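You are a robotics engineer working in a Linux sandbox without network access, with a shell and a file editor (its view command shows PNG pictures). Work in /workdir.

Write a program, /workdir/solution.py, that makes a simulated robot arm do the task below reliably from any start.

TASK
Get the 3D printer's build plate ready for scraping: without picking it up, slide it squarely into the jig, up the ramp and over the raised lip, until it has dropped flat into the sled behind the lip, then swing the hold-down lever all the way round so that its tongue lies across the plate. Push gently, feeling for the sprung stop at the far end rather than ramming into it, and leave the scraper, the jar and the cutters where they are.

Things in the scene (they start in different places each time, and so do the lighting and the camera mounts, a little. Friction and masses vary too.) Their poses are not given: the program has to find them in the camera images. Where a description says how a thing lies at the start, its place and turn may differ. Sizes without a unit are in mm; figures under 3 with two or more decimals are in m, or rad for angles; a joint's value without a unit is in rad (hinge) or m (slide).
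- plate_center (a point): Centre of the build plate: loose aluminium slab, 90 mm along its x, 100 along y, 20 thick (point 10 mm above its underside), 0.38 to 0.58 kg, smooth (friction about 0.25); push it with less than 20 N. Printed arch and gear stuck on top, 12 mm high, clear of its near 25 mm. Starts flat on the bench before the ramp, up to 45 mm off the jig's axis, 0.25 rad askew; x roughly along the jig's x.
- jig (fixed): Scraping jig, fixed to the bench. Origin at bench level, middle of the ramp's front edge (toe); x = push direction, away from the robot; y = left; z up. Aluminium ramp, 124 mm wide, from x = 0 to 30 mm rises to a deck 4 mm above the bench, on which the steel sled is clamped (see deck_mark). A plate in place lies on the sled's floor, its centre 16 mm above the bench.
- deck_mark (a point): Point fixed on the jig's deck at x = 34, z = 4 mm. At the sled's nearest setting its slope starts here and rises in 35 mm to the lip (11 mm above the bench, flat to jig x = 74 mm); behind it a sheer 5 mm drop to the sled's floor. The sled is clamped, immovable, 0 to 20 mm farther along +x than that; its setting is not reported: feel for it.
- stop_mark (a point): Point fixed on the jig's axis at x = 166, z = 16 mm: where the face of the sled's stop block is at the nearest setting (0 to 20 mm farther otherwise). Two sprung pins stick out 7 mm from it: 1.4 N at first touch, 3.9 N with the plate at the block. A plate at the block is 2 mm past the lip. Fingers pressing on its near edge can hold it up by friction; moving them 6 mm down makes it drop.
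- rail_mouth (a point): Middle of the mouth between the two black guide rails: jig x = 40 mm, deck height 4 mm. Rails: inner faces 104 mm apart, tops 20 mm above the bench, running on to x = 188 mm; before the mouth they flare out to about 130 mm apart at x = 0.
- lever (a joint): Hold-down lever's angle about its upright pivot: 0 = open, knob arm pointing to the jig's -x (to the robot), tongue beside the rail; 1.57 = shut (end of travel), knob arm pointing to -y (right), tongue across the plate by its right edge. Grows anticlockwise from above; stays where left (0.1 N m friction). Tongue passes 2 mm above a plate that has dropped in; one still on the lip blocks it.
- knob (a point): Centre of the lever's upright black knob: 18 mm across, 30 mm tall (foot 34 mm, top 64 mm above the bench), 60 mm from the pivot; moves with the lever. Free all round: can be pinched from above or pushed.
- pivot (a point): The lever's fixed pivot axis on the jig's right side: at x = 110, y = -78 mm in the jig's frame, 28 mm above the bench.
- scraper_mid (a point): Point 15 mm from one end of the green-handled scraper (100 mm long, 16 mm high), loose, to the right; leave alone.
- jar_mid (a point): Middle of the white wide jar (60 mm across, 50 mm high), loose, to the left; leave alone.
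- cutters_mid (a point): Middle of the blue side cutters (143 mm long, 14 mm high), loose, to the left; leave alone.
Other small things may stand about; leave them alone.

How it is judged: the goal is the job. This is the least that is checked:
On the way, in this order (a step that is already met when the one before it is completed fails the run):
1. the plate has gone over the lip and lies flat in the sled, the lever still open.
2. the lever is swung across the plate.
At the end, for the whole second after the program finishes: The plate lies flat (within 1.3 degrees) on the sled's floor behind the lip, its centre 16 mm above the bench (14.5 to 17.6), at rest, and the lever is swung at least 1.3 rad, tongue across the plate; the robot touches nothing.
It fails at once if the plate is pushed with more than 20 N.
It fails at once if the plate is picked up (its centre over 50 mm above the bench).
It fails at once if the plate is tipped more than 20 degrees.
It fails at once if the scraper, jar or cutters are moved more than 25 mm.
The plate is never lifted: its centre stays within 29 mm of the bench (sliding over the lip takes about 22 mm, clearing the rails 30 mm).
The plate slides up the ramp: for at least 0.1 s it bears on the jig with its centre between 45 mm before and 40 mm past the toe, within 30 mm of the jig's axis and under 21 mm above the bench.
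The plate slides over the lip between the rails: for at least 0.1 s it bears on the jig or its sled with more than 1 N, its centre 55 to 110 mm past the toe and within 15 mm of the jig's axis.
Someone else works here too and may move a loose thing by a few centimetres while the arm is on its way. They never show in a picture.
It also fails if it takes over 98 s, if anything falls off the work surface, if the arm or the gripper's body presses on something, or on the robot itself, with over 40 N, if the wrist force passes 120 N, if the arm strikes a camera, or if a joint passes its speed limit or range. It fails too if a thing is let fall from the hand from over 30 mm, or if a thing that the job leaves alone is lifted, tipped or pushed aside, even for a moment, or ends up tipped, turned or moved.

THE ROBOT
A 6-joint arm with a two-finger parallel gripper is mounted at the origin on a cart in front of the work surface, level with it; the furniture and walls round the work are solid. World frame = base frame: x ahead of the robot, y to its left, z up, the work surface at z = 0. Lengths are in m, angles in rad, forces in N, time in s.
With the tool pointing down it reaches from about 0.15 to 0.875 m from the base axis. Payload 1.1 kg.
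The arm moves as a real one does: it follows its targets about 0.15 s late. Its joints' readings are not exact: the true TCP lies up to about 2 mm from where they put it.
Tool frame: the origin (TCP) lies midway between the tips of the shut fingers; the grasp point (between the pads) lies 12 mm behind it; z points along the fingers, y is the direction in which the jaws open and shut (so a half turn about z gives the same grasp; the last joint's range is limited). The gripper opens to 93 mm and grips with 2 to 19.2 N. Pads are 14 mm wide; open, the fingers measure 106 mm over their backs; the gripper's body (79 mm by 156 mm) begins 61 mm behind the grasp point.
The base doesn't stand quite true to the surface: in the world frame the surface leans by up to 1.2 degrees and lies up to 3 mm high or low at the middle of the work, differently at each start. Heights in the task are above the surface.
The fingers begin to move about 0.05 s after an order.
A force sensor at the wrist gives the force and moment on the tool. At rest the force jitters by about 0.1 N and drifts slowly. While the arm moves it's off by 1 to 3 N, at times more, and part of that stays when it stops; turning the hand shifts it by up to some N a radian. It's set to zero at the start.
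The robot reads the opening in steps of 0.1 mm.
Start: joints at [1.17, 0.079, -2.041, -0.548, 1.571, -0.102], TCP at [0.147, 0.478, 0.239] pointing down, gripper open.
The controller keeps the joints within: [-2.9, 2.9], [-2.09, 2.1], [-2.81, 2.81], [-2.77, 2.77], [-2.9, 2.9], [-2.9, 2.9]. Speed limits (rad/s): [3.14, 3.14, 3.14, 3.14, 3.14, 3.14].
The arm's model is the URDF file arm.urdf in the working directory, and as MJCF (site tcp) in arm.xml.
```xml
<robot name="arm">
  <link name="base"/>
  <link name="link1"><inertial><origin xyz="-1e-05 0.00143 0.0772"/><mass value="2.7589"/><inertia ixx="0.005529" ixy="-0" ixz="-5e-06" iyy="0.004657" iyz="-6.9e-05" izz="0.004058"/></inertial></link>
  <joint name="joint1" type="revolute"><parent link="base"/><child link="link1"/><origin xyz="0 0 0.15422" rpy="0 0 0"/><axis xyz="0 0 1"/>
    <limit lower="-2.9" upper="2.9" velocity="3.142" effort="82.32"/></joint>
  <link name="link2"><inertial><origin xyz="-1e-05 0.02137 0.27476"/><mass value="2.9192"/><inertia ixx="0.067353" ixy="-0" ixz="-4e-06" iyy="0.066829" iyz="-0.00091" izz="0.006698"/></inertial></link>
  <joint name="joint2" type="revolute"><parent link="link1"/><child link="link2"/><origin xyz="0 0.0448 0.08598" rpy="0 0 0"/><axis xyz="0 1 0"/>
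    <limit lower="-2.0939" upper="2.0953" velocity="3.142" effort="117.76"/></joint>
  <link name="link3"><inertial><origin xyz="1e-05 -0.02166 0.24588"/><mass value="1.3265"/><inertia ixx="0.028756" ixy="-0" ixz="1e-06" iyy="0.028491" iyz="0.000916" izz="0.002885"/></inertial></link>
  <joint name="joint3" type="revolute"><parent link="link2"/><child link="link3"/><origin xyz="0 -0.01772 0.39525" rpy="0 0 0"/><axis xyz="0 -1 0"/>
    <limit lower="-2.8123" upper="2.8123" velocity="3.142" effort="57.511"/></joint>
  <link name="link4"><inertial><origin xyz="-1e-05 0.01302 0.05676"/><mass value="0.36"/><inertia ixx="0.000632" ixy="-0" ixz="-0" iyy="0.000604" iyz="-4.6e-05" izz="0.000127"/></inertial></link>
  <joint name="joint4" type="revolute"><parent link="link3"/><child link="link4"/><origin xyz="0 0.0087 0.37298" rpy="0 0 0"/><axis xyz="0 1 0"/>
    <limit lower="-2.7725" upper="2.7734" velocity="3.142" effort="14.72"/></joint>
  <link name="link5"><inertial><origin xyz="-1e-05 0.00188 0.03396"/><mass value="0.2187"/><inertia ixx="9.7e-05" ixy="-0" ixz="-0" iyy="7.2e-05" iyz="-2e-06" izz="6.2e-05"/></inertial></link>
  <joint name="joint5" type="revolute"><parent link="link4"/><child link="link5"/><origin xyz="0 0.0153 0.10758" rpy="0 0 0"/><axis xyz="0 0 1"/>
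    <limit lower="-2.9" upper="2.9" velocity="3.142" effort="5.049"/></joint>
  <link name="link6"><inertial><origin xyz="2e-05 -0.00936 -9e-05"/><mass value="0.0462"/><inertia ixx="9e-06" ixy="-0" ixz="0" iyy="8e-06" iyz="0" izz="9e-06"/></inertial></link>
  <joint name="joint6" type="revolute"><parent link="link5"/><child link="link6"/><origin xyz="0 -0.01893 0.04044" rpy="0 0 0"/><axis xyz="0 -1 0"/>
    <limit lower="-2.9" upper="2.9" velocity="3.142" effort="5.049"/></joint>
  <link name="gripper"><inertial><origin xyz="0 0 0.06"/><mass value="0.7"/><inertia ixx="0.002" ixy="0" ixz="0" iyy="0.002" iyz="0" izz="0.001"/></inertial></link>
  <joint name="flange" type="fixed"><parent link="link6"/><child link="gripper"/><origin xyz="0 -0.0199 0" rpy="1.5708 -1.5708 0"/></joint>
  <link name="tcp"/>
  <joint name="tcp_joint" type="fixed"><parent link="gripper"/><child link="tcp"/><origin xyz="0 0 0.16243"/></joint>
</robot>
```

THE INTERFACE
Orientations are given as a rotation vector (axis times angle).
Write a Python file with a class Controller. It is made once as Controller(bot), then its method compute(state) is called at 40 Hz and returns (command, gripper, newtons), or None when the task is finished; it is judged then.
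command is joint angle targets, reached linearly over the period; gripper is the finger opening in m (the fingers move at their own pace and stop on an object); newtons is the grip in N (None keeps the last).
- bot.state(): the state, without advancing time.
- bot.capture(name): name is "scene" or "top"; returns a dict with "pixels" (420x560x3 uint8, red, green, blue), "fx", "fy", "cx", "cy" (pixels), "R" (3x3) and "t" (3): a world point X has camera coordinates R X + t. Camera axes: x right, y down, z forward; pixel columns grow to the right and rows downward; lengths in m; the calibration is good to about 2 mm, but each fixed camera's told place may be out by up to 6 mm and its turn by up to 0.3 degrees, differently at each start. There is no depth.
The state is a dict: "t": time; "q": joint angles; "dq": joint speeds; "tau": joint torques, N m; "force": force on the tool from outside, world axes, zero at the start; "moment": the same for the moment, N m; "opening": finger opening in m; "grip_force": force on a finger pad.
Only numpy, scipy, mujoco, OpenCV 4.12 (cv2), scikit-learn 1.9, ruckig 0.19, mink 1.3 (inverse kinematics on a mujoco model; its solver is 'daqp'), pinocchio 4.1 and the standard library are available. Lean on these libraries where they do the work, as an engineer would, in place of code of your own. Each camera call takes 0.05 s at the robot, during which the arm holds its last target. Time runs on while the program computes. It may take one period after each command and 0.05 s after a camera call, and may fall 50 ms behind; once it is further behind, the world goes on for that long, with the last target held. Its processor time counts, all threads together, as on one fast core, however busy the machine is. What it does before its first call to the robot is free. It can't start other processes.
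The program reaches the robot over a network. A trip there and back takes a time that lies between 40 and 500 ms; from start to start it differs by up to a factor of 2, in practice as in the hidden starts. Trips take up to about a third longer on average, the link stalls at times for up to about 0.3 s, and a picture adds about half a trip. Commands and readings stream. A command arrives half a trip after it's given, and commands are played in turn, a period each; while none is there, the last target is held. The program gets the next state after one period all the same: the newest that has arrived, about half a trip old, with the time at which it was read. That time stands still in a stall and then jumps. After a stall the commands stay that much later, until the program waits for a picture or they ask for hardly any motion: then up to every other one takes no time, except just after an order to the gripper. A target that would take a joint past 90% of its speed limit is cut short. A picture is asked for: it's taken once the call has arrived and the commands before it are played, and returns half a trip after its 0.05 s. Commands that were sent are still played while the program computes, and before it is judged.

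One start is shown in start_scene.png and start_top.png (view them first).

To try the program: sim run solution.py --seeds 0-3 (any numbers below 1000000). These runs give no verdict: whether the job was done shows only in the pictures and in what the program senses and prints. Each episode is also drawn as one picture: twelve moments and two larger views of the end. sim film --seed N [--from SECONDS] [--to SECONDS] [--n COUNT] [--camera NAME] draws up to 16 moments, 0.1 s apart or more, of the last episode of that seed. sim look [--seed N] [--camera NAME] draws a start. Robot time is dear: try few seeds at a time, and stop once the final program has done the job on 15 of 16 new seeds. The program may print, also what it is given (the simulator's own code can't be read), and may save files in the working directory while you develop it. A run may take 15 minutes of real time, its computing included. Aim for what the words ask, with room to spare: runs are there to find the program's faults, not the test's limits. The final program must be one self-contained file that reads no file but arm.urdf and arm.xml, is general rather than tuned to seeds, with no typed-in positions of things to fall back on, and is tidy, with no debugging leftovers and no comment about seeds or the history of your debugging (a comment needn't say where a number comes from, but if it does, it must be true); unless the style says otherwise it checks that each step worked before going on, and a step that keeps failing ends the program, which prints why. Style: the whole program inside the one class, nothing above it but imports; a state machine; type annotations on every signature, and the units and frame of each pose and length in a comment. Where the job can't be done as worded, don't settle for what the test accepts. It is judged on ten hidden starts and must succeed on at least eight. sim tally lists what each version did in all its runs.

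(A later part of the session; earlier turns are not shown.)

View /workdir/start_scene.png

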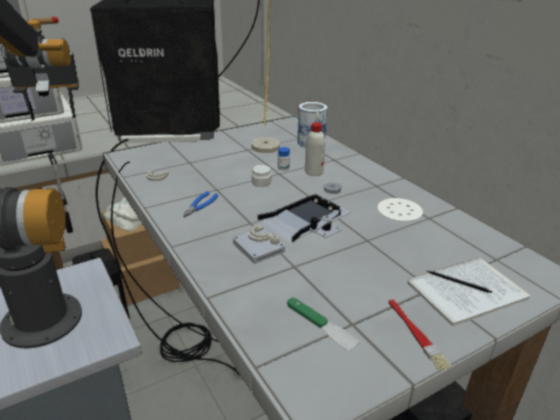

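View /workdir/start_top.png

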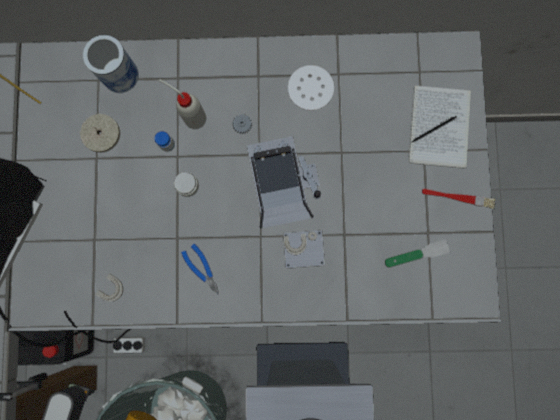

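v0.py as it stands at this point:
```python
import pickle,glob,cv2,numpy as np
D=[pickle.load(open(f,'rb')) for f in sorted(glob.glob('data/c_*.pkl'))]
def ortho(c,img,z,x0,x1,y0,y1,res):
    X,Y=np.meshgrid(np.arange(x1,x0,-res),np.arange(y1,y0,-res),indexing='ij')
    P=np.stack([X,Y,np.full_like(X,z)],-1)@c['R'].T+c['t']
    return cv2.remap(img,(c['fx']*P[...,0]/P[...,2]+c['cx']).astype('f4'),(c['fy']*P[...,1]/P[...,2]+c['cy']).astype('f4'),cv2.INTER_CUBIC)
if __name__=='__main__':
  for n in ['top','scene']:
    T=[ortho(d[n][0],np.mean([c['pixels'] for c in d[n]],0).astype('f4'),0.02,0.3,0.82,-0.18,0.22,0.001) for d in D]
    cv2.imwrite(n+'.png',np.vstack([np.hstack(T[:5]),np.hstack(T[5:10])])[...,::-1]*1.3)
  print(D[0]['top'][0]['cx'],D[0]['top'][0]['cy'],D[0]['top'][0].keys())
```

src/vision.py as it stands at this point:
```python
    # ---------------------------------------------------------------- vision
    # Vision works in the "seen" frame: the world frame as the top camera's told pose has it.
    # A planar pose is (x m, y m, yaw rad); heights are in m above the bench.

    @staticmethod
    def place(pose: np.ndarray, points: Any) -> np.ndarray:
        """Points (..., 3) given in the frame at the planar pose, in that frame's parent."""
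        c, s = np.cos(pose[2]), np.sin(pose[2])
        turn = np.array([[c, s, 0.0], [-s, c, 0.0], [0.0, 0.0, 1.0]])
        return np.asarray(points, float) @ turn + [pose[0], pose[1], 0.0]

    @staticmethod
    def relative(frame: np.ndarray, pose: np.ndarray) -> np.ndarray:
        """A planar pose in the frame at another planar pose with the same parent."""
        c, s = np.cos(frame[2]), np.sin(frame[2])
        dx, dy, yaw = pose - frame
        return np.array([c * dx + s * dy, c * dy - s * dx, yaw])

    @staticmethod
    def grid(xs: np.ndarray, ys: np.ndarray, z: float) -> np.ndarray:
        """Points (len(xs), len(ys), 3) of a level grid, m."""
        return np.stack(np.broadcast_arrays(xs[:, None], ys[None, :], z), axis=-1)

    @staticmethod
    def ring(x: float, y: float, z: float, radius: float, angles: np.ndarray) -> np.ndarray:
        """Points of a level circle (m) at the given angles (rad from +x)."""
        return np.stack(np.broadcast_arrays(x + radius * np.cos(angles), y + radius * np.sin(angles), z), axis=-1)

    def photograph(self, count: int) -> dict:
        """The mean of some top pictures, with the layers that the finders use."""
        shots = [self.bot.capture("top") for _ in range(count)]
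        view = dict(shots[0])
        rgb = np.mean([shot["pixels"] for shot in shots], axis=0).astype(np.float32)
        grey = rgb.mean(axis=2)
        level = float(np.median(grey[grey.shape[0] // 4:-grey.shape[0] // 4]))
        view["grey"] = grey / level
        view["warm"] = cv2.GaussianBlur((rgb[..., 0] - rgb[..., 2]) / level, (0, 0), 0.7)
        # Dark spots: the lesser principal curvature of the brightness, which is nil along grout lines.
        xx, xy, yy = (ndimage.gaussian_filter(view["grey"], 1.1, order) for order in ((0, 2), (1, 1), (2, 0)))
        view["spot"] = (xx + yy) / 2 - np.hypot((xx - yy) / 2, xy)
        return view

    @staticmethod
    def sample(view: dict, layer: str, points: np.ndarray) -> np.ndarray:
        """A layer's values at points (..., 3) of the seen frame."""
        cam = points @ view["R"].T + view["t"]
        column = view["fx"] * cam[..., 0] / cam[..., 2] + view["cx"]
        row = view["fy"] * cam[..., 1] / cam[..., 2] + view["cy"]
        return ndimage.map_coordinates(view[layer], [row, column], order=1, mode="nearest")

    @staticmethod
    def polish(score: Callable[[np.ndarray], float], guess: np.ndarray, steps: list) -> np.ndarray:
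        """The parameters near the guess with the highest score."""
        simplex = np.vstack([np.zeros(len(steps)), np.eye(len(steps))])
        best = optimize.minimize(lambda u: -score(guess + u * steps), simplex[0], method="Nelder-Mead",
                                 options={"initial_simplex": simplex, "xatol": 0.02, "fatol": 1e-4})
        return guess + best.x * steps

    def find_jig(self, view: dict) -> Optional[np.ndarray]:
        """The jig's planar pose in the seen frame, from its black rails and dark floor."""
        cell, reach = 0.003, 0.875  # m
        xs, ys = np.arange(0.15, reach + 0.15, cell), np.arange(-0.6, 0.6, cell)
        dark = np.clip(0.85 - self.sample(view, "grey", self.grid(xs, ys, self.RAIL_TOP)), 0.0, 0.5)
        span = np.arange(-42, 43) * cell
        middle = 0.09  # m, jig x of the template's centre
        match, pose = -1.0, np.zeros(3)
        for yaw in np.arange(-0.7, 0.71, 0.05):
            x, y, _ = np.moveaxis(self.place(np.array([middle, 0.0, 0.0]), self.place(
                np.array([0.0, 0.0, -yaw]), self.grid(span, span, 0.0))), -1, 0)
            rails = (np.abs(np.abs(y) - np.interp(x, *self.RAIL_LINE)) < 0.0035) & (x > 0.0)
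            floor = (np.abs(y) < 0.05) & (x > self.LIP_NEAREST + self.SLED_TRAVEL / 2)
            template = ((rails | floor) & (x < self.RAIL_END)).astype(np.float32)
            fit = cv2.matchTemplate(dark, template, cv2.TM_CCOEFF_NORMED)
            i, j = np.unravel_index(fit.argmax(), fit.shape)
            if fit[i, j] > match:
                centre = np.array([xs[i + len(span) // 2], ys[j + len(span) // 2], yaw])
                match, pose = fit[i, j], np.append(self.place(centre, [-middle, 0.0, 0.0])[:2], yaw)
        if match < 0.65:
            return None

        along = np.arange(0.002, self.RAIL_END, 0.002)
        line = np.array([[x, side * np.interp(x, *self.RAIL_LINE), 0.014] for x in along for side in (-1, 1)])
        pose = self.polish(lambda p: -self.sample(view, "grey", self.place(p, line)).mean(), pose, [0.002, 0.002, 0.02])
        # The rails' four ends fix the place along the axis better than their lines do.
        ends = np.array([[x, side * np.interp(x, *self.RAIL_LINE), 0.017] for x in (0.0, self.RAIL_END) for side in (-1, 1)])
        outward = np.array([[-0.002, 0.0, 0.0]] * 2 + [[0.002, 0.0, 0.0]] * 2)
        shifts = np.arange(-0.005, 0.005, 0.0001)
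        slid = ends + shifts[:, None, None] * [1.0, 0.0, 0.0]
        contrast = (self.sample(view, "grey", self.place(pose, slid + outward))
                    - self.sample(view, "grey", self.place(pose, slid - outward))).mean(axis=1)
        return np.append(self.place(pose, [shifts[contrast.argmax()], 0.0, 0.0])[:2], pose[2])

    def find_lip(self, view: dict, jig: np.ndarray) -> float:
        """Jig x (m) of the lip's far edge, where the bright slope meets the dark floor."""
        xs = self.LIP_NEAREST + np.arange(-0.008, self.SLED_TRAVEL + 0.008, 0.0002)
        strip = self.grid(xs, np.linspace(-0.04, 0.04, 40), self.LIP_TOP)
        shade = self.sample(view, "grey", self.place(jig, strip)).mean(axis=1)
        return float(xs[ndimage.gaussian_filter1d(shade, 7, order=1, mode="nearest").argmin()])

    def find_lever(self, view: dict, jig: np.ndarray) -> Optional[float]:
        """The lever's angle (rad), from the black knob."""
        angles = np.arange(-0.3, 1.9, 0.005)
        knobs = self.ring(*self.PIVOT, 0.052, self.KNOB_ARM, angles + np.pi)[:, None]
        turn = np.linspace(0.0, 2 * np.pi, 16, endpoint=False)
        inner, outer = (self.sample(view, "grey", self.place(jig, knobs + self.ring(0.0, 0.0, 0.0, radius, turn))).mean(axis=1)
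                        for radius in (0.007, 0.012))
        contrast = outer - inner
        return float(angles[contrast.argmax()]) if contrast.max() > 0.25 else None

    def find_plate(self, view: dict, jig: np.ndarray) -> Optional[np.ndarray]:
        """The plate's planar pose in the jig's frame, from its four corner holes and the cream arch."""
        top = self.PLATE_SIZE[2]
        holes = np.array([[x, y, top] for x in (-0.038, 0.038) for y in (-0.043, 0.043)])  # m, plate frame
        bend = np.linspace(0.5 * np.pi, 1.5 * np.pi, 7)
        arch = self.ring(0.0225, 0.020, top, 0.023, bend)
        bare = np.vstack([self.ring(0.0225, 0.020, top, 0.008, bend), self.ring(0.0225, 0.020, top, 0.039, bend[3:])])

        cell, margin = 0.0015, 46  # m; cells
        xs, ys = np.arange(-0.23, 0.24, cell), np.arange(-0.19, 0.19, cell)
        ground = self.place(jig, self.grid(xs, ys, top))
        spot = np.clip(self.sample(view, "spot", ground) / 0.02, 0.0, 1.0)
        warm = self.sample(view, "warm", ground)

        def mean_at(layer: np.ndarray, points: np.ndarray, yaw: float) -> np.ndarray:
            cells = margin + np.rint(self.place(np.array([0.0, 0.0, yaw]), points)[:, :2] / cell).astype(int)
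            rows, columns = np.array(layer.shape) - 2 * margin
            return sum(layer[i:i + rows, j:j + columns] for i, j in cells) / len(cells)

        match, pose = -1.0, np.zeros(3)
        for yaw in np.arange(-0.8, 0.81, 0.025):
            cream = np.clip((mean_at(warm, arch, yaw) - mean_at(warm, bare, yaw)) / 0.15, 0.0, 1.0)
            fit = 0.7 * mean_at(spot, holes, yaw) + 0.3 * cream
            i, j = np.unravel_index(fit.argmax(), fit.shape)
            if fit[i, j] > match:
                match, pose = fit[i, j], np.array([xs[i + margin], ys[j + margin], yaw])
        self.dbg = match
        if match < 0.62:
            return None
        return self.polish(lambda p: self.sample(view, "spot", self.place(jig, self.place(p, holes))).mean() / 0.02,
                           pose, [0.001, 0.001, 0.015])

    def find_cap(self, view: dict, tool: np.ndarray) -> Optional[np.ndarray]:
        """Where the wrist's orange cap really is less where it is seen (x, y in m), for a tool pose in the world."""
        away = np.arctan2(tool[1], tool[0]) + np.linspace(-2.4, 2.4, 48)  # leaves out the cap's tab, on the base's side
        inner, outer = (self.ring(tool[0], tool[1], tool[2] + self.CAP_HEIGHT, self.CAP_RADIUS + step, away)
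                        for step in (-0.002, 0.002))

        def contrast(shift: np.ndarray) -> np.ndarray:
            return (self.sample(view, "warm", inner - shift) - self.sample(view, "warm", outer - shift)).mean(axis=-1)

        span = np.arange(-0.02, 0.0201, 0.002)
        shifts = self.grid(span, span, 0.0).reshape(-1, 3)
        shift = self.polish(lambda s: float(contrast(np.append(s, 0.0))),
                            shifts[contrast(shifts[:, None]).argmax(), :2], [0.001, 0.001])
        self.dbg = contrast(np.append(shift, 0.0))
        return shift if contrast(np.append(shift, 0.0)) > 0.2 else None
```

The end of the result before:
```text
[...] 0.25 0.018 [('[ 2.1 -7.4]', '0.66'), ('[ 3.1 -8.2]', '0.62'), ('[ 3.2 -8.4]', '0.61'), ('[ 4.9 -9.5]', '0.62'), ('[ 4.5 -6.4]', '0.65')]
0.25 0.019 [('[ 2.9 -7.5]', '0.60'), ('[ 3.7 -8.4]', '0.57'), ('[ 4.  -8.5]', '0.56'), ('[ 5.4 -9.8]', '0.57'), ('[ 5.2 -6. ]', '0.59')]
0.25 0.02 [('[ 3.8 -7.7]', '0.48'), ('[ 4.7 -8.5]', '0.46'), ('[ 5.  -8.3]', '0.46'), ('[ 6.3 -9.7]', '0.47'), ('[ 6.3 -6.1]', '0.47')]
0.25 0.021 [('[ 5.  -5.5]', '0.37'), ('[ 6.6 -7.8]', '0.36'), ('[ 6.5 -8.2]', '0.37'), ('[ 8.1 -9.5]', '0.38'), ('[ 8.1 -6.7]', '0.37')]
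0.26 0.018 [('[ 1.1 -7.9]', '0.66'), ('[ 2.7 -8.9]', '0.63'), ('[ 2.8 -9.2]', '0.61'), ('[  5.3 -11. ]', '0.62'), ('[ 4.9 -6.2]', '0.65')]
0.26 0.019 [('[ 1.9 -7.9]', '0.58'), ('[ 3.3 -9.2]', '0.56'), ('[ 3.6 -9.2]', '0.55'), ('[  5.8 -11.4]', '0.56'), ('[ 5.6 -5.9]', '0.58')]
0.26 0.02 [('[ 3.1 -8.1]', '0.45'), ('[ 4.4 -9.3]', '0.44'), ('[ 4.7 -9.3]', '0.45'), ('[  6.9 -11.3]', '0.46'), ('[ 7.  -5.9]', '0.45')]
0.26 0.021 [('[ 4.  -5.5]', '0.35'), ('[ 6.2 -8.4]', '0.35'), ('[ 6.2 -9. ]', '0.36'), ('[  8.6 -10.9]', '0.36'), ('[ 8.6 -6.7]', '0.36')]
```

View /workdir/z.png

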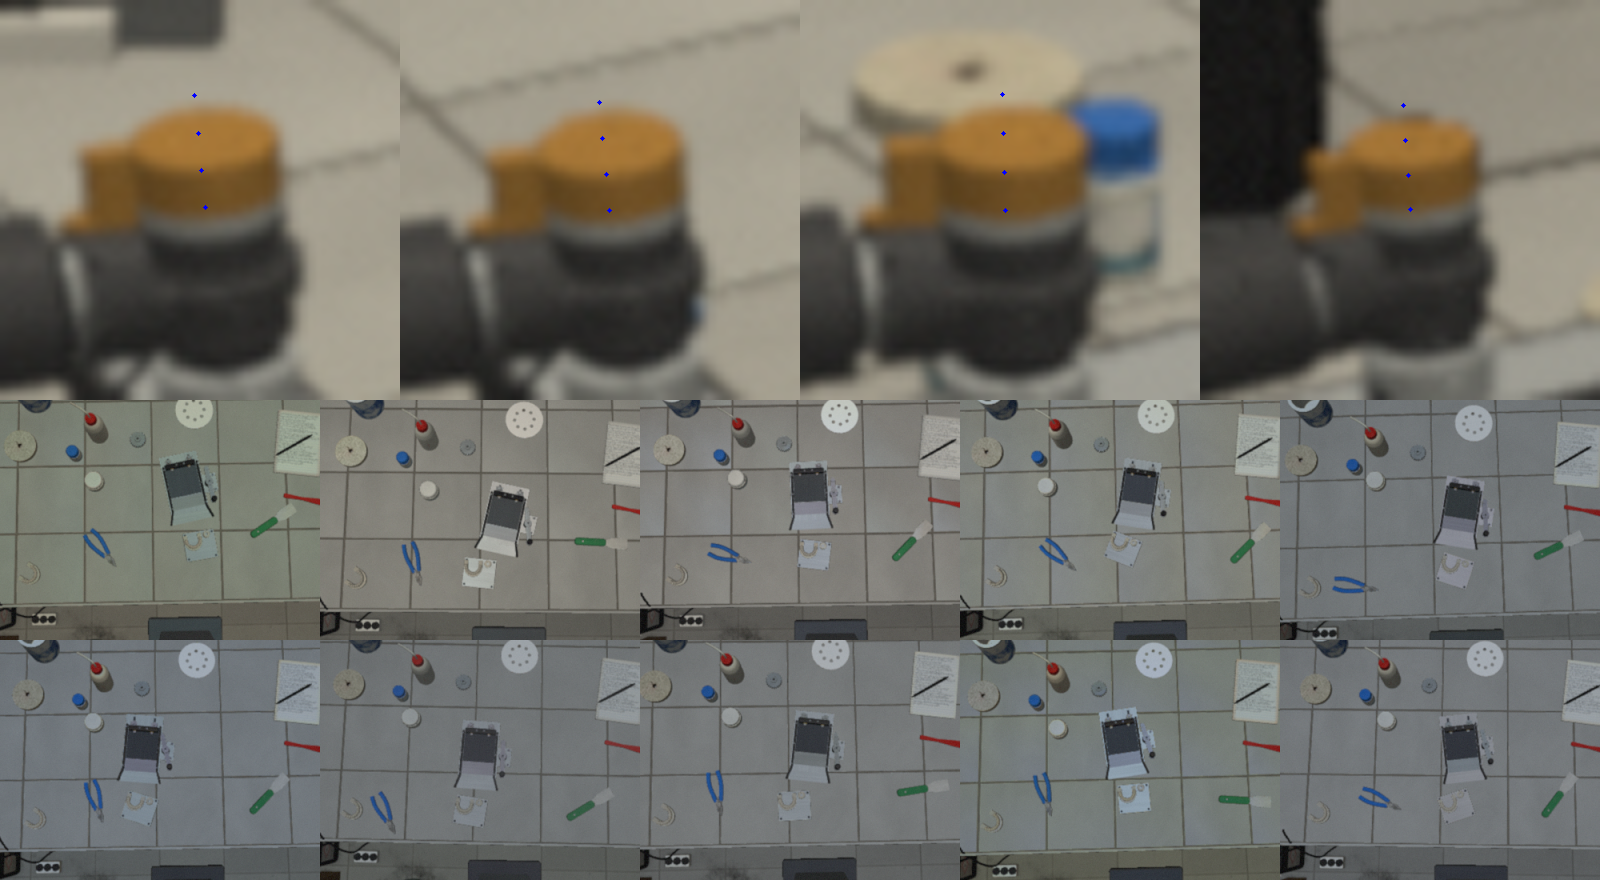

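```bash
cd /workdir; cat > src/head.py <<'E'
from collections import Counter
from typing import Any, Callable, Generator, Iterable, Optional

import cv2
import mink
import mujoco
import numpy as np
from ruckig import InputParameter, Ruckig, Synchronization, Trajectory
from scipy import ndimage, optimize


class Controller:
    """Slides the build plate into the scraping jig and shuts the hold-down lever.

    A state machine: each state is a generator that yields once a control period and returns
    the next state's name.

        survey -> gauge -> inspect <-> square
                           inspect  -> slide -> seat -> confirm -> swing -> review -> done

    A step that did not work goes back to an earlier state; a state entered too often ends the
    program, which prints why.

    Units are m, rad, N and s throughout. Frames:
      world  the robot's base frame
      seen   the world as the top camera's told pose has it; world = seen + self.shift
      jig    origin at bench level in the middle of the ramp's toe, x the push direction, y left, z up
      plate  origin under the plate's centre, axes along its edges
    A planar pose is (x, y, yaw). A tool pose is (x, y, z, yaw) of the TCP with the fingers pointing
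    down; the jaws open at right angles to the yaw direction, which is the direction of pushing.
    """

    Steps = Generator[None, None, Any]

    DT = 0.025  # s, control period
    DEADLINE = 92.0  # s, after which no further state is begun
    TRIES = {"survey": 3, "gauge": 3, "inspect": 12, "square": 5, "slide": 3,
             "seat": 3, "confirm": 3, "swing": 3, "review": 3}

    # The plate, m, plate frame.
    PLATE_LENGTH, PLATE_WIDTH, PLATE_TOP = 0.090, 0.100, 0.020
    HOLES = np.array([[x, y, 0.020] for x in (-0.038, 0.038) for y in (-0.043, 0.043)])
    ARCH = (0.0225, 0.020)  # x, y of the centre of the printed arch's bend

    # The jig, m, jig frame.
    RAIL_LINE = ((0.0, 0.040), (0.0675, 0.0545))  # x and |y| at both ends of a flare's centre line
    RAIL_END, RAIL_TOP = 0.188, 0.020  # x, z
    LIP_NEAREST, SLED_TRAVEL = 0.074, 0.020  # x of the lip's far edge at the nearest setting; range of settings
    LIP_TOP, FLOOR = 0.011, 0.006  # z
    LIP_TO_BLOCK, PIN_LENGTH = 0.092, 0.007  # along x
    PIVOT, KNOB_ARM, KNOB_RADIUS = (0.110, -0.078), 0.060, 0.009  # x, y; lengths
    LEVER_SHUT = 1.57  # rad

    # The hand, m.
    CAP_HEIGHT, CAP_RADIUS = 0.232, 0.018  # the wrist's orange cap: height above the TCP, radius
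    FINGER_REACH = 0.0075  # from the TCP to the fingers' pushing side
    PUSH_OPENING, KNOB_OPENING = 0.060, 0.034

    # Heights of the fingertips, m, jig frame.
    Z_BENCH = 0.010  # pushing on the bench: leaves room both ways for the bench's lean
    Z_LIP, Z_DROP = 0.0195, 0.0135  # pushing over the lip, and after the move down that drops the plate
    Z_HOVER = 0.050  # over the plate's prints and the rails
    Z_KNOB, Z_CLEAR = 0.042, 0.085  # beside the knob, and over it

    TRAVEL_SPEED, SIDE_SPEED, SLIDE_SPEED, SWING_SPEED = 0.25, 0.03, 0.012, 0.025  # m/s
    JAM_FORCE = 9.0  # N, ends a move that should meet little resistance
    TOUCH_FORCE = 2.5  # N, tells a touch
    BLOCK_FORCE = 5.2  # N above the plate's drag: more than the sprung pins can give

    def __init__(self, bot: Any) -> None:
        self.bot = bot
        model = mujoco.MjModel.from_xml_path("arm.xml")
        self.commanded = mink.Configuration(model)
        self.measured = mink.Configuration(model)
        self.reach = mink.FrameTask("tcp", "site", position_cost=1.0, orientation_cost=0.3)
        self.state = bot.state()
        self.commanded.update(np.array(self.state["q"]))

        self.target = self.tool_pose()  # commanded tool pose, world frame
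        self.opening = self.PUSH_OPENING  # m, commanded
        self.tare = np.zeros(3)  # N, world axes: the force reading at the last rest
        self.jig = np.zeros(3)  # planar pose, seen frame
        self.shift = np.zeros(2)  # m, world x and y less seen x and y
        self.bench = 0.0  # m, world z of the bench at the lip
        self.lip = self.LIP_NEAREST  # m, jig x of the lip's far edge as seen
        self.plate = np.zeros(3)  # planar pose, jig frame
        self.view: dict = {}  # the latest picture with the whole plate in sight
        self.block = 0.0  # m, jig x of the plate's near edge when the block was felt
        self.lever = 0.0  # rad
        self.trouble = ""  # what last went wrong
        self.machine = self.run()

    def compute(self, state: dict) -> Optional[tuple[np.ndarray, float, float]]:
        self.state = state
        try:
            next(self.machine)
        except StopIteration:
            return None
        return self.joint_targets(), self.opening, 19.0

    # ---------------------------------------------------------------- states

    def run(self) -> Steps:
        """Runs the states until the job is done or given up."""
        states = {name: getattr(self, name) for name in self.TRIES}
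        entered: Counter = Counter()
        name = "survey"
        while name != "done":
            entered[name] += 1
            late = self.state["t"] > self.DEADLINE
            if late or entered[name] > self.TRIES[name]:
                print(f"Giving up at '{name}': {'out of time' if late else self.trouble}.")
                yield from self.rise(self.Z_CLEAR)
                return
            name = yield from states[name]()
        print(f"Done: the plate lies in the sled and the lever is at {self.lever:.2f} rad.")

    def retry(self, name: str, trouble: str) -> str:
        """Reports what went wrong and names the state to go on with."""
        self.trouble = trouble
        print(f"{self.state['t']:.1f} s: {trouble}")
        return name

    def survey(self) -> Steps:
        """Finds the jig, the sled's rough setting and the lever while the arm is out of the way."""
        yield
        view = self.photograph(2)
        jig = self.find_jig(view)
        lever = None if jig is None else self.find_lever(view, jig)
        if lever is None:
            return self.retry("survey", "the jig and its lever are not to be seen")
        self.jig, self.lever, self.lip = jig, lever, self.find_lip(view, jig)
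        return "gauge"

    def gauge(self) -> Steps:
        """Measures the camera's offset on the wrist's cap, and the jig's height by touching the lip."""
        x = self.lip - 0.004
        yield from self.move([x, 0.0, self.Z_CLEAR, 0.0], self.TRAVEL_SPEED)
        if not self.calibrate(self.photograph(1)):
            return self.retry("gauge", "the wrist's cap is not to be seen")
        yield from self.move([x, 0.0, self.LIP_TOP + 0.011, 0.0], 0.1)
        touch = yield from self.feel([0.0, 0.0, -1.0], 0.022, self.TOUCH_FORCE, lead=0.0007)
        if touch is not None:
            self.bench += touch[2] - self.LIP_TOP
        yield from self.rise(self.Z_HOVER)
        if touch is None:
            return self.retry("gauge", "the fingers did not find the lip")
        self.plate = np.array([-self.PLATE_LENGTH, 0.0, 0.0])
        return "inspect"

    def inspect(self) -> Steps:
        """Looks at the plate from behind it and decides whether it is lined up with the jig."""
        yield from self.move([self.plate[0] - self.PLATE_LENGTH / 2 - 0.05, self.plate[1], self.Z_HOVER, 0.0],
                             self.TRAVEL_SPEED)
        self.view = self.photograph(1)
        self.calibrate(self.view)
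        plate = self.find_plate(self.view, self.jig)
        if plate is None:
            self.plate[0] = max(self.plate[0] - 0.04, -0.15)
            return self.retry("inspect", "the plate is not to be seen")
        self.plate = plate
        near_y = self.place(plate, [-self.PLATE_LENGTH / 2, 0.0, 0.0])[1]
        lined_up = abs(near_y) < 0.003 and abs(plate[2]) < 0.06
        between_flares = plate[0] + self.PLATE_LENGTH / 2 > 0.01
        self.trouble = "the plate does not line up with the jig"
        return "slide" if lined_up or between_flares else "square"

    def square(self) -> Steps:
        """Pushes one side of the plate with both fingers, which turns it square and brings it to the axis."""
        corners = self.plate_corners()
        side = 1.0 if self.plate[1] > 0.0 else -1.0
        first = (side * corners[:, 1]).max() + self.FINGER_REACH  # m from the axis, TCP at first touch
        # Turning takes some 0.12 m of pushing a radian, so a skew plate near the axis has to go past it.
        last = self.PLATE_WIDTH / 2 + self.FINGER_REACH
        if corners[:, 0].max() < 0.0:
            last = max(min(last, first - 0.12 * abs(self.plate[2])), last - 0.025)
        x = self.place(self.plate, [0.0, side * self.PLATE_WIDTH / 2, 0.0])[0]
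        yaw, start = -side * np.pi / 2, side * (first + 0.007)

        spots = [(x + along, start) for along in (0.0, -0.005, 0.005)]
        spot = next((spot for spot in spots if self.is_clear(self.view, [*spot, yaw])), None)
        if spot is None:
            return self.retry("inspect", "something lies where the fingers would come down beside the plate")
        if not (yield from self.come_down([*spot, self.Z_BENCH, yaw])):
            return self.retry("inspect", "the plate is no longer where it was seen")
        pushed = yield from self.move([spot[0], side * last, self.Z_BENCH, yaw], self.SIDE_SPEED, self.JAM_FORCE)
        yield from self.back_off([0.0, side * 0.005, 0.0], self.Z_HOVER)
        self.plate = np.array([x, side * (last - self.FINGER_REACH - self.PLATE_WIDTH / 2), 0.0])
        return "inspect" if pushed else self.retry("inspect", "the plate jammed when pushed from the side")

    def slide(self) -> Steps:
        """Pushes the plate up the ramp and over the lip, to just short of the sprung pins."""
        near = self.place(self.plate, [-self.PLATE_LENGTH / 2, 0.0, 0.0])
        end = self.lip + self.LIP_TO_BLOCK - self.PIN_LENGTH - self.PLATE_LENGTH - 0.003

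        def behind(edge: float) -> np.ndarray:
            """Tool pose (jig frame) for the near edge at this x: eased onto the axis, and rising as the edge does."""
            y = np.interp(edge, [near[0], near[0] + 0.03], [near[1], 0.0])
            z = np.interp(edge, [0.0, self.lip - 0.045, self.lip - 0.025], [self.Z_BENCH, 0.013, self.Z_LIP])
            return np.array([edge - self.FINGER_REACH, y, z, 0.0])

        start = min(self.plate_corners()[:, 0].min() - 0.007, end)
        if not (yield from self.come_down(behind(start))):
            return self.retry("inspect", "the plate is no longer where it was seen")
        edges = self.timed([start], [end], [self.SLIDE_SPEED], [0.1])[:, 0]
        if (yield from self.follow((self.to_world(behind(edge)) for edge in edges), self.JAM_FORCE)):
            return "seat"
        self.plate = np.array([self.to_jig(self.tool_pose())[0] + self.PLATE_LENGTH / 2, 0.0, 0.0])
        yield from self.back_off([-0.006, 0.0, 0.0], self.Z_HOVER)
        return self.retry("inspect", "the plate jammed on its way into the jig")

    def seat(self) -> Steps:
        """Feels through the sprung pins to the block, then moves down so that the plate drops behind the lip."""
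        touch = yield from self.feel([1.0, 0.0, 0.0], 0.018, self.BLOCK_FORCE, lead=0.0004)
        if touch is None or touch[0] + self.FINGER_REACH < self.lip - 0.004:
            self.plate = np.array([self.lip + self.PLATE_LENGTH / 2, 0.0, 0.0])
            yield from self.back_off([-0.012, 0.0, 0.0], self.Z_HOVER)
            return self.retry("inspect", "the stop block was not felt where it should be")
        self.block = touch[0] + self.FINGER_REACH
        yield from self.move([touch[0], touch[1], self.Z_DROP, 0.0], 0.005, self.JAM_FORCE)
        yield from self.move([touch[0] - 0.006, touch[1], self.Z_DROP + 0.001, 0.0], 0.008)
        yield from self.back_off([-0.004, 0.0, 0.0], 0.040)
        return "confirm"

    def confirm(self) -> Steps:
        """Touches the plate's bare near strip: it stands 5 mm lower once it has dropped off the lip."""
        flat = self.FLOOR + self.PLATE_TOP
        x = self.block + 0.008
        yield from self.move([x, 0.0, 0.040, 0.0], 0.1)
        yield from self.move([x, 0.0, flat + 0.0065, 0.0], 0.03)
        touch = yield from self.feel([0.0, 0.0, -1.0], 0.010, self.TOUCH_FORCE, lead=0.0005)
        yield from self.rise(self.Z_CLEAR)
        if touch is not None and abs(touch[2] - flat) < 0.0018:
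            return "swing"
        self.plate = np.array([self.block + self.PLATE_LENGTH / 2, 0.0, 0.0])
        return self.retry("inspect", "the plate does not lie flat on the sled's floor")

    def swing(self) -> Steps:
        """Straddles the knob, pushes it round with one pad and feels for the end of its travel."""
        play = self.KNOB_OPENING / 2 - self.KNOB_RADIUS  # m between a pad and the knob when it is midway

        def around(angle: float, ahead: float, z: float) -> np.ndarray:
            """Tool pose (jig frame), jaws along the knob's path, `ahead` m along it from the knob at this angle."""
            return np.append(self.place(np.array([*self.PIVOT, angle]), [-self.KNOB_ARM, -ahead, z]), angle)

        self.opening = self.KNOB_OPENING
        yield from self.move(around(self.lever, 0.0, self.Z_CLEAR), self.TRAVEL_SPEED)
        self.calibrate(self.photograph(1))
        free = yield from self.move(around(self.lever, 0.0, self.Z_KNOB), 0.04, self.JAM_FORCE)
        nearly = max(self.LEVER_SHUT - 0.08, self.lever)
        if free:
            free = yield from self.move(around(self.lever, play - 0.003, self.Z_KNOB), self.SWING_SPEED, self.JAM_FORCE)
        if free:
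            angles = self.timed([self.lever], [nearly], [self.SWING_SPEED / self.KNOB_ARM], [1.0])[:, 0]
            aheads = np.interp(angles, [self.lever, self.lever + 0.15], [play - 0.003, play])
            path = (self.to_world(around(angle, ahead, self.Z_KNOB)) for angle, ahead in zip(angles, aheads))
            # Turning the hand shifts the force reading, so the limit is wider here.
            free = yield from self.follow(path, self.JAM_FORCE + 5.0)
        if free:
            yield from self.feel([1.0, 0.0, 0.0], 0.012, 4.0, lead=0.0005)
        else:
            self.retry("review", "the lever met resistance before the end of its travel")
        yaw = self.to_jig(self.target)[3]
        yield from self.back_off(np.array([-np.sin(yaw), np.cos(yaw), 0.0]) * play * 0.7, self.Z_CLEAR)
        return "review"

    def review(self) -> Steps:
        """Moves out of the way and checks in a picture that the lever is shut."""
        yield from self.move([-0.08, self.PIVOT[1], self.Z_CLEAR + 0.02, 0.0], self.TRAVEL_SPEED)
        lever = self.find_lever(self.photograph(1), self.jig)
        if lever is None:
            return self.retry("review", "the lever's knob is not to be seen")
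        self.lever = lever
        if lever < self.LEVER_SHUT - 0.1:
            return self.retry("swing", f"the lever stands at only {lever:.2f} rad")
        return "done"

    def plate_corners(self) -> np.ndarray:
        """The plate's corners (4, 3) at bench level, m, jig frame."""
        return self.place(self.plate, [[i * self.PLATE_LENGTH / 2, j * self.PLATE_WIDTH / 2, 0.0]
                                       for i in (-1, 1) for j in (-1, 1)])

    # ---------------------------------------------------------------- motion

    def to_world(self, pose: Any) -> np.ndarray:
        """A tool pose in the jig frame, in the world frame."""
        point = self.place(self.jig, pose[:3]) + [*self.shift, self.bench]
        return np.append(point, pose[3] + self.jig[2])

    def to_jig(self, pose: np.ndarray) -> np.ndarray:
        """A tool pose in the world frame, in the jig frame."""
        offset = pose[:3] - [*(self.jig[:2] + self.shift), self.bench]
        return np.append(self.place(np.array([0.0, 0.0, -self.jig[2]]), offset), pose[3] - self.jig[2])

    def tool_pose(self) -> np.ndarray:
        """The tool pose (world frame) by the joints' latest readings."""
        self.measured.update(np.array(self.state["q"]))
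        tcp = self.measured.get_transform_frame_to_world("tcp", "site")
        jaw = tcp.rotation().as_matrix()[:, 1]
        return np.append(tcp.translation(), np.arctan2(jaw[0], -jaw[1]))

    def joint_targets(self) -> np.ndarray:
        """Joint angles (rad) for the commanded tool pose."""
        turn = mink.SO3.from_z_radians(self.target[3]) @ mink.SO3.from_x_radians(np.pi)
        self.reach.set_target(mink.SE3.from_rotation_and_translation(turn, self.target[:3]))
        for _ in range(2):
            velocity = mink.solve_ik(self.commanded, [self.reach], self.DT, "daqp", 1e-9)
            self.commanded.integrate_inplace(velocity, self.DT)
        return self.commanded.q.copy()

    def timed(self, start: Any, goal: Any, speeds: list, accelerations: list) -> np.ndarray:
        """A smooth straight move from rest to rest, one row a control period."""
        request, path = InputParameter(len(speeds)), Trajectory(len(speeds))
        request.current_position, request.target_position = list(start), list(goal)
        request.max_velocity, request.max_acceleration = speeds, accelerations
        request.max_jerk = [8.0 * limit for limit in accelerations]
        request.synchronization = Synchronization.Phase
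        Ruckig(len(speeds)).calculate(request, path)
        times = np.minimum(np.arange(1, path.duration / self.DT + 2) * self.DT, path.duration)
        return np.array([path.at_time(t)[0] for t in times])

    def load(self) -> np.ndarray:
        """The force on the tool (N, world axes) since the last rest."""
        return np.asarray(self.state["force"]) - self.tare

    def rest(self) -> Steps:
        """Stands still for a moment and tares the force."""
        readings = []
        for _ in range(10):
            yield
            readings.append(self.state["force"])
        self.tare = np.mean(readings[4:], axis=0)

    def follow(self, path: Iterable[np.ndarray], limit: float = np.inf) -> Steps:
        """Plays tool poses (world frame) and waits for the arm to arrive.

        Returns False, with the arm held where it is, if the force passes the limit (N).
        """
        def hold() -> Generator[np.ndarray, None, None]:
            until = self.state["t"] + 1.5
            while np.linalg.norm((self.tool_pose() - self.target) * [1, 1, 1, 0.05]) > 0.0006 and self.state["t"] < until:
                yield self.target

        for poses in (path, hold()):
            for self.target in poses:
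                yield
                if np.linalg.norm(self.load()) > limit:
                    self.target = self.tool_pose()
                    return False
        return True

    def move(self, pose: Any, speed: float, limit: float = np.inf) -> Steps:
        """Moves straight to a tool pose (jig frame) at a speed in m/s; with a limit (N), as `follow` guards it."""
        if np.isfinite(limit):
            yield from self.rest()
        path = self.timed(self.target, self.to_world(pose), [speed] * 3 + [1.4], [0.6] * 3 + [3.5])
        return (yield from self.follow(path, limit))

    def rise(self, z: float) -> Steps:
        """Moves straight up to a height (m, jig frame), unless already higher."""
        pose = self.to_jig(self.target)
        pose[2] = max(pose[2], z)
        yield from self.move(pose, 0.12)

    def back_off(self, step: Any, z: float) -> Steps:
        """Leaves a contact by a step (m, jig axes), then rises to a height (m, jig frame)."""
        yield from self.move(self.to_jig(self.target) + np.append(step, 0.0), 0.04)
        yield from self.rise(z)

    def come_down(self, pose: Any) -> Steps:
        """Lowers the fingers next to the plate to a tool pose (jig frame), if a last look shows it unmoved."""
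        yield from self.move([pose[0], pose[1], self.Z_HOVER, pose[3]], self.TRAVEL_SPEED)
        if self.plate_unmoved(self.photograph(1)) and (yield from self.move(pose, 0.04, self.JAM_FORCE)):
            return True
        yield from self.rise(self.Z_HOVER)
        return False

    def feel(self, direction: list, distance: float, force: float, lead: float) -> Steps:
        """Creeps along a direction (jig axes) until the force against it has risen by `force` N.

        The command stays about `lead` m ahead of the arm's reading, so the stiff arm cannot build up
        much force however late the readings are. Returns the tool pose (jig frame) at the touch, or
        None if there was none within `distance` m.
        """
        yield from self.rest()
        way = np.append(self.place(np.array([0.0, 0.0, self.jig[2]]), direction), 0.0)
        origin, start, travel, read_at = self.target, self.tool_pose(), 0.0, self.state["t"]
        while travel < distance:
            moved = (self.tool_pose() - start) @ way
            if -self.load() @ way[:3] > force:
                self.target = origin + way * moved
                return self.to_jig(self.target)
            if self.state["t"] > read_at:
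                travel = np.clip(moved + lead, travel + 0.0005 * self.DT, travel + 0.004 * self.DT)
            read_at = self.state["t"]
            self.target = origin + way * travel
            yield
        return None

    def calibrate(self, view: dict) -> bool:
        """Updates the camera's offset from a picture of the arm at rest; False if the cap is not in it."""
        shift = self.find_cap(view, self.tool_pose())
        if shift is not None:
            self.shift = shift
        return shift is not None

E
python - <<'E'
s=open('src/vision.py').read()
s=s.replace('''    # Vision works in the "seen" frame: the world frame as the top camera's told pose has it.
    # A planar pose is (x m, y m, yaw rad); heights are in m above the bench.
''','')
a=s.index('    @staticmethod\n    def relative');b=s.index('    @staticmethod\n    def grid');s=s[:a]+s[b:]
s=s.replace('''        top = self.PLATE_SIZE[2]
        holes = np.array([[x, y, top] for x in (-0.038, 0.038) for y in (-0.043, 0.043)])  # m, plate frame
''','''        top, holes = self.PLATE_TOP, self.HOLES
''').replace('0.0225, 0.020,','*self.ARCH,')
s=s.replace("        self.dbg = match\n","").replace("        self.dbg = contrast(np.append(shift, 0.0))\n","")
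s=s.replace('''        return view
''','''        # How far the colour is from the bench's, with the thin grout lines closed over.
        smooth = cv2.GaussianBlur(rgb / level, (0, 0), 0.6)
        tint = smooth - smooth.mean(axis=2, keepdims=True)
        tint -= np.median(tint[::4, ::4], axis=(0, 1))
        shade = cv2.morphologyEx(view["grey"], cv2.MORPH_CLOSE, np.ones((4, 4), np.uint8))
        view["odd"] = np.maximum(np.abs(tint).max(axis=2) / 0.15, np.abs(shade - 1.0) / 0.3)
        return view
''')
s=s.replace('''    def find_cap(''','''    def plate_unmoved(self, view: dict) -> bool:
        """Whether the plate's holes are still in their places; the hand may hide two of them."""
        spots = self.sample(view, "spot", self.place(self.jig, self.place(self.plate, self.HOLES)))
        return bool(np.sum(spots > 0.01) >= 2)

    def is_clear(self, view: dict, tool: list) -> bool:
        """Whether there is bare bench under both fingers at a planar tool pose (jig frame)."""
        across = self.PUSH_OPENING / 2 + np.arange(-0.003, 0.012, 0.002)
        prints = self.grid(np.arange(-0.015, 0.008, 0.002), np.concatenate([across, -across]), 0.007)
        return bool(self.sample(view, "odd", self.place(self.jig, self.place(np.array(tool), prints))).max() < 1.0)

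    def find_cap(''')
open('src/vision.py','w').write(s)
E
cat src/head.py src/vision.py > solution.py
cat > t2.py <<'E'
from v0 import *
from solution import Controller
class B:
    def __init__(s,l): s.l=list(l)
    def capture(s,n): return s.l.pop(0)
C=Controller.__new__(Controller)
def view(l): C.bot=B(l); return C.photograph(len(l))
T=[]
for d in D[:8]:
    v=view(d['top'][:1]);im=d['top'][0]['pixels'].copy();im[v['odd']>1]=[255,0,0];im[(v['odd']>.7)&(v['odd']<=1)]=[255,255,0];T.append(cv2.resize(im[180:320,140:470],None,fx=2.5,fy=2.5,interpolation=cv2.INTER_NEAREST))
cv2.imwrite('z.png',np.vstack([np.hstack(T[i:i+2]) for i in(0,2,4,6)])[...,::-1])
E
python t2.py
```

View /workdir/z.png

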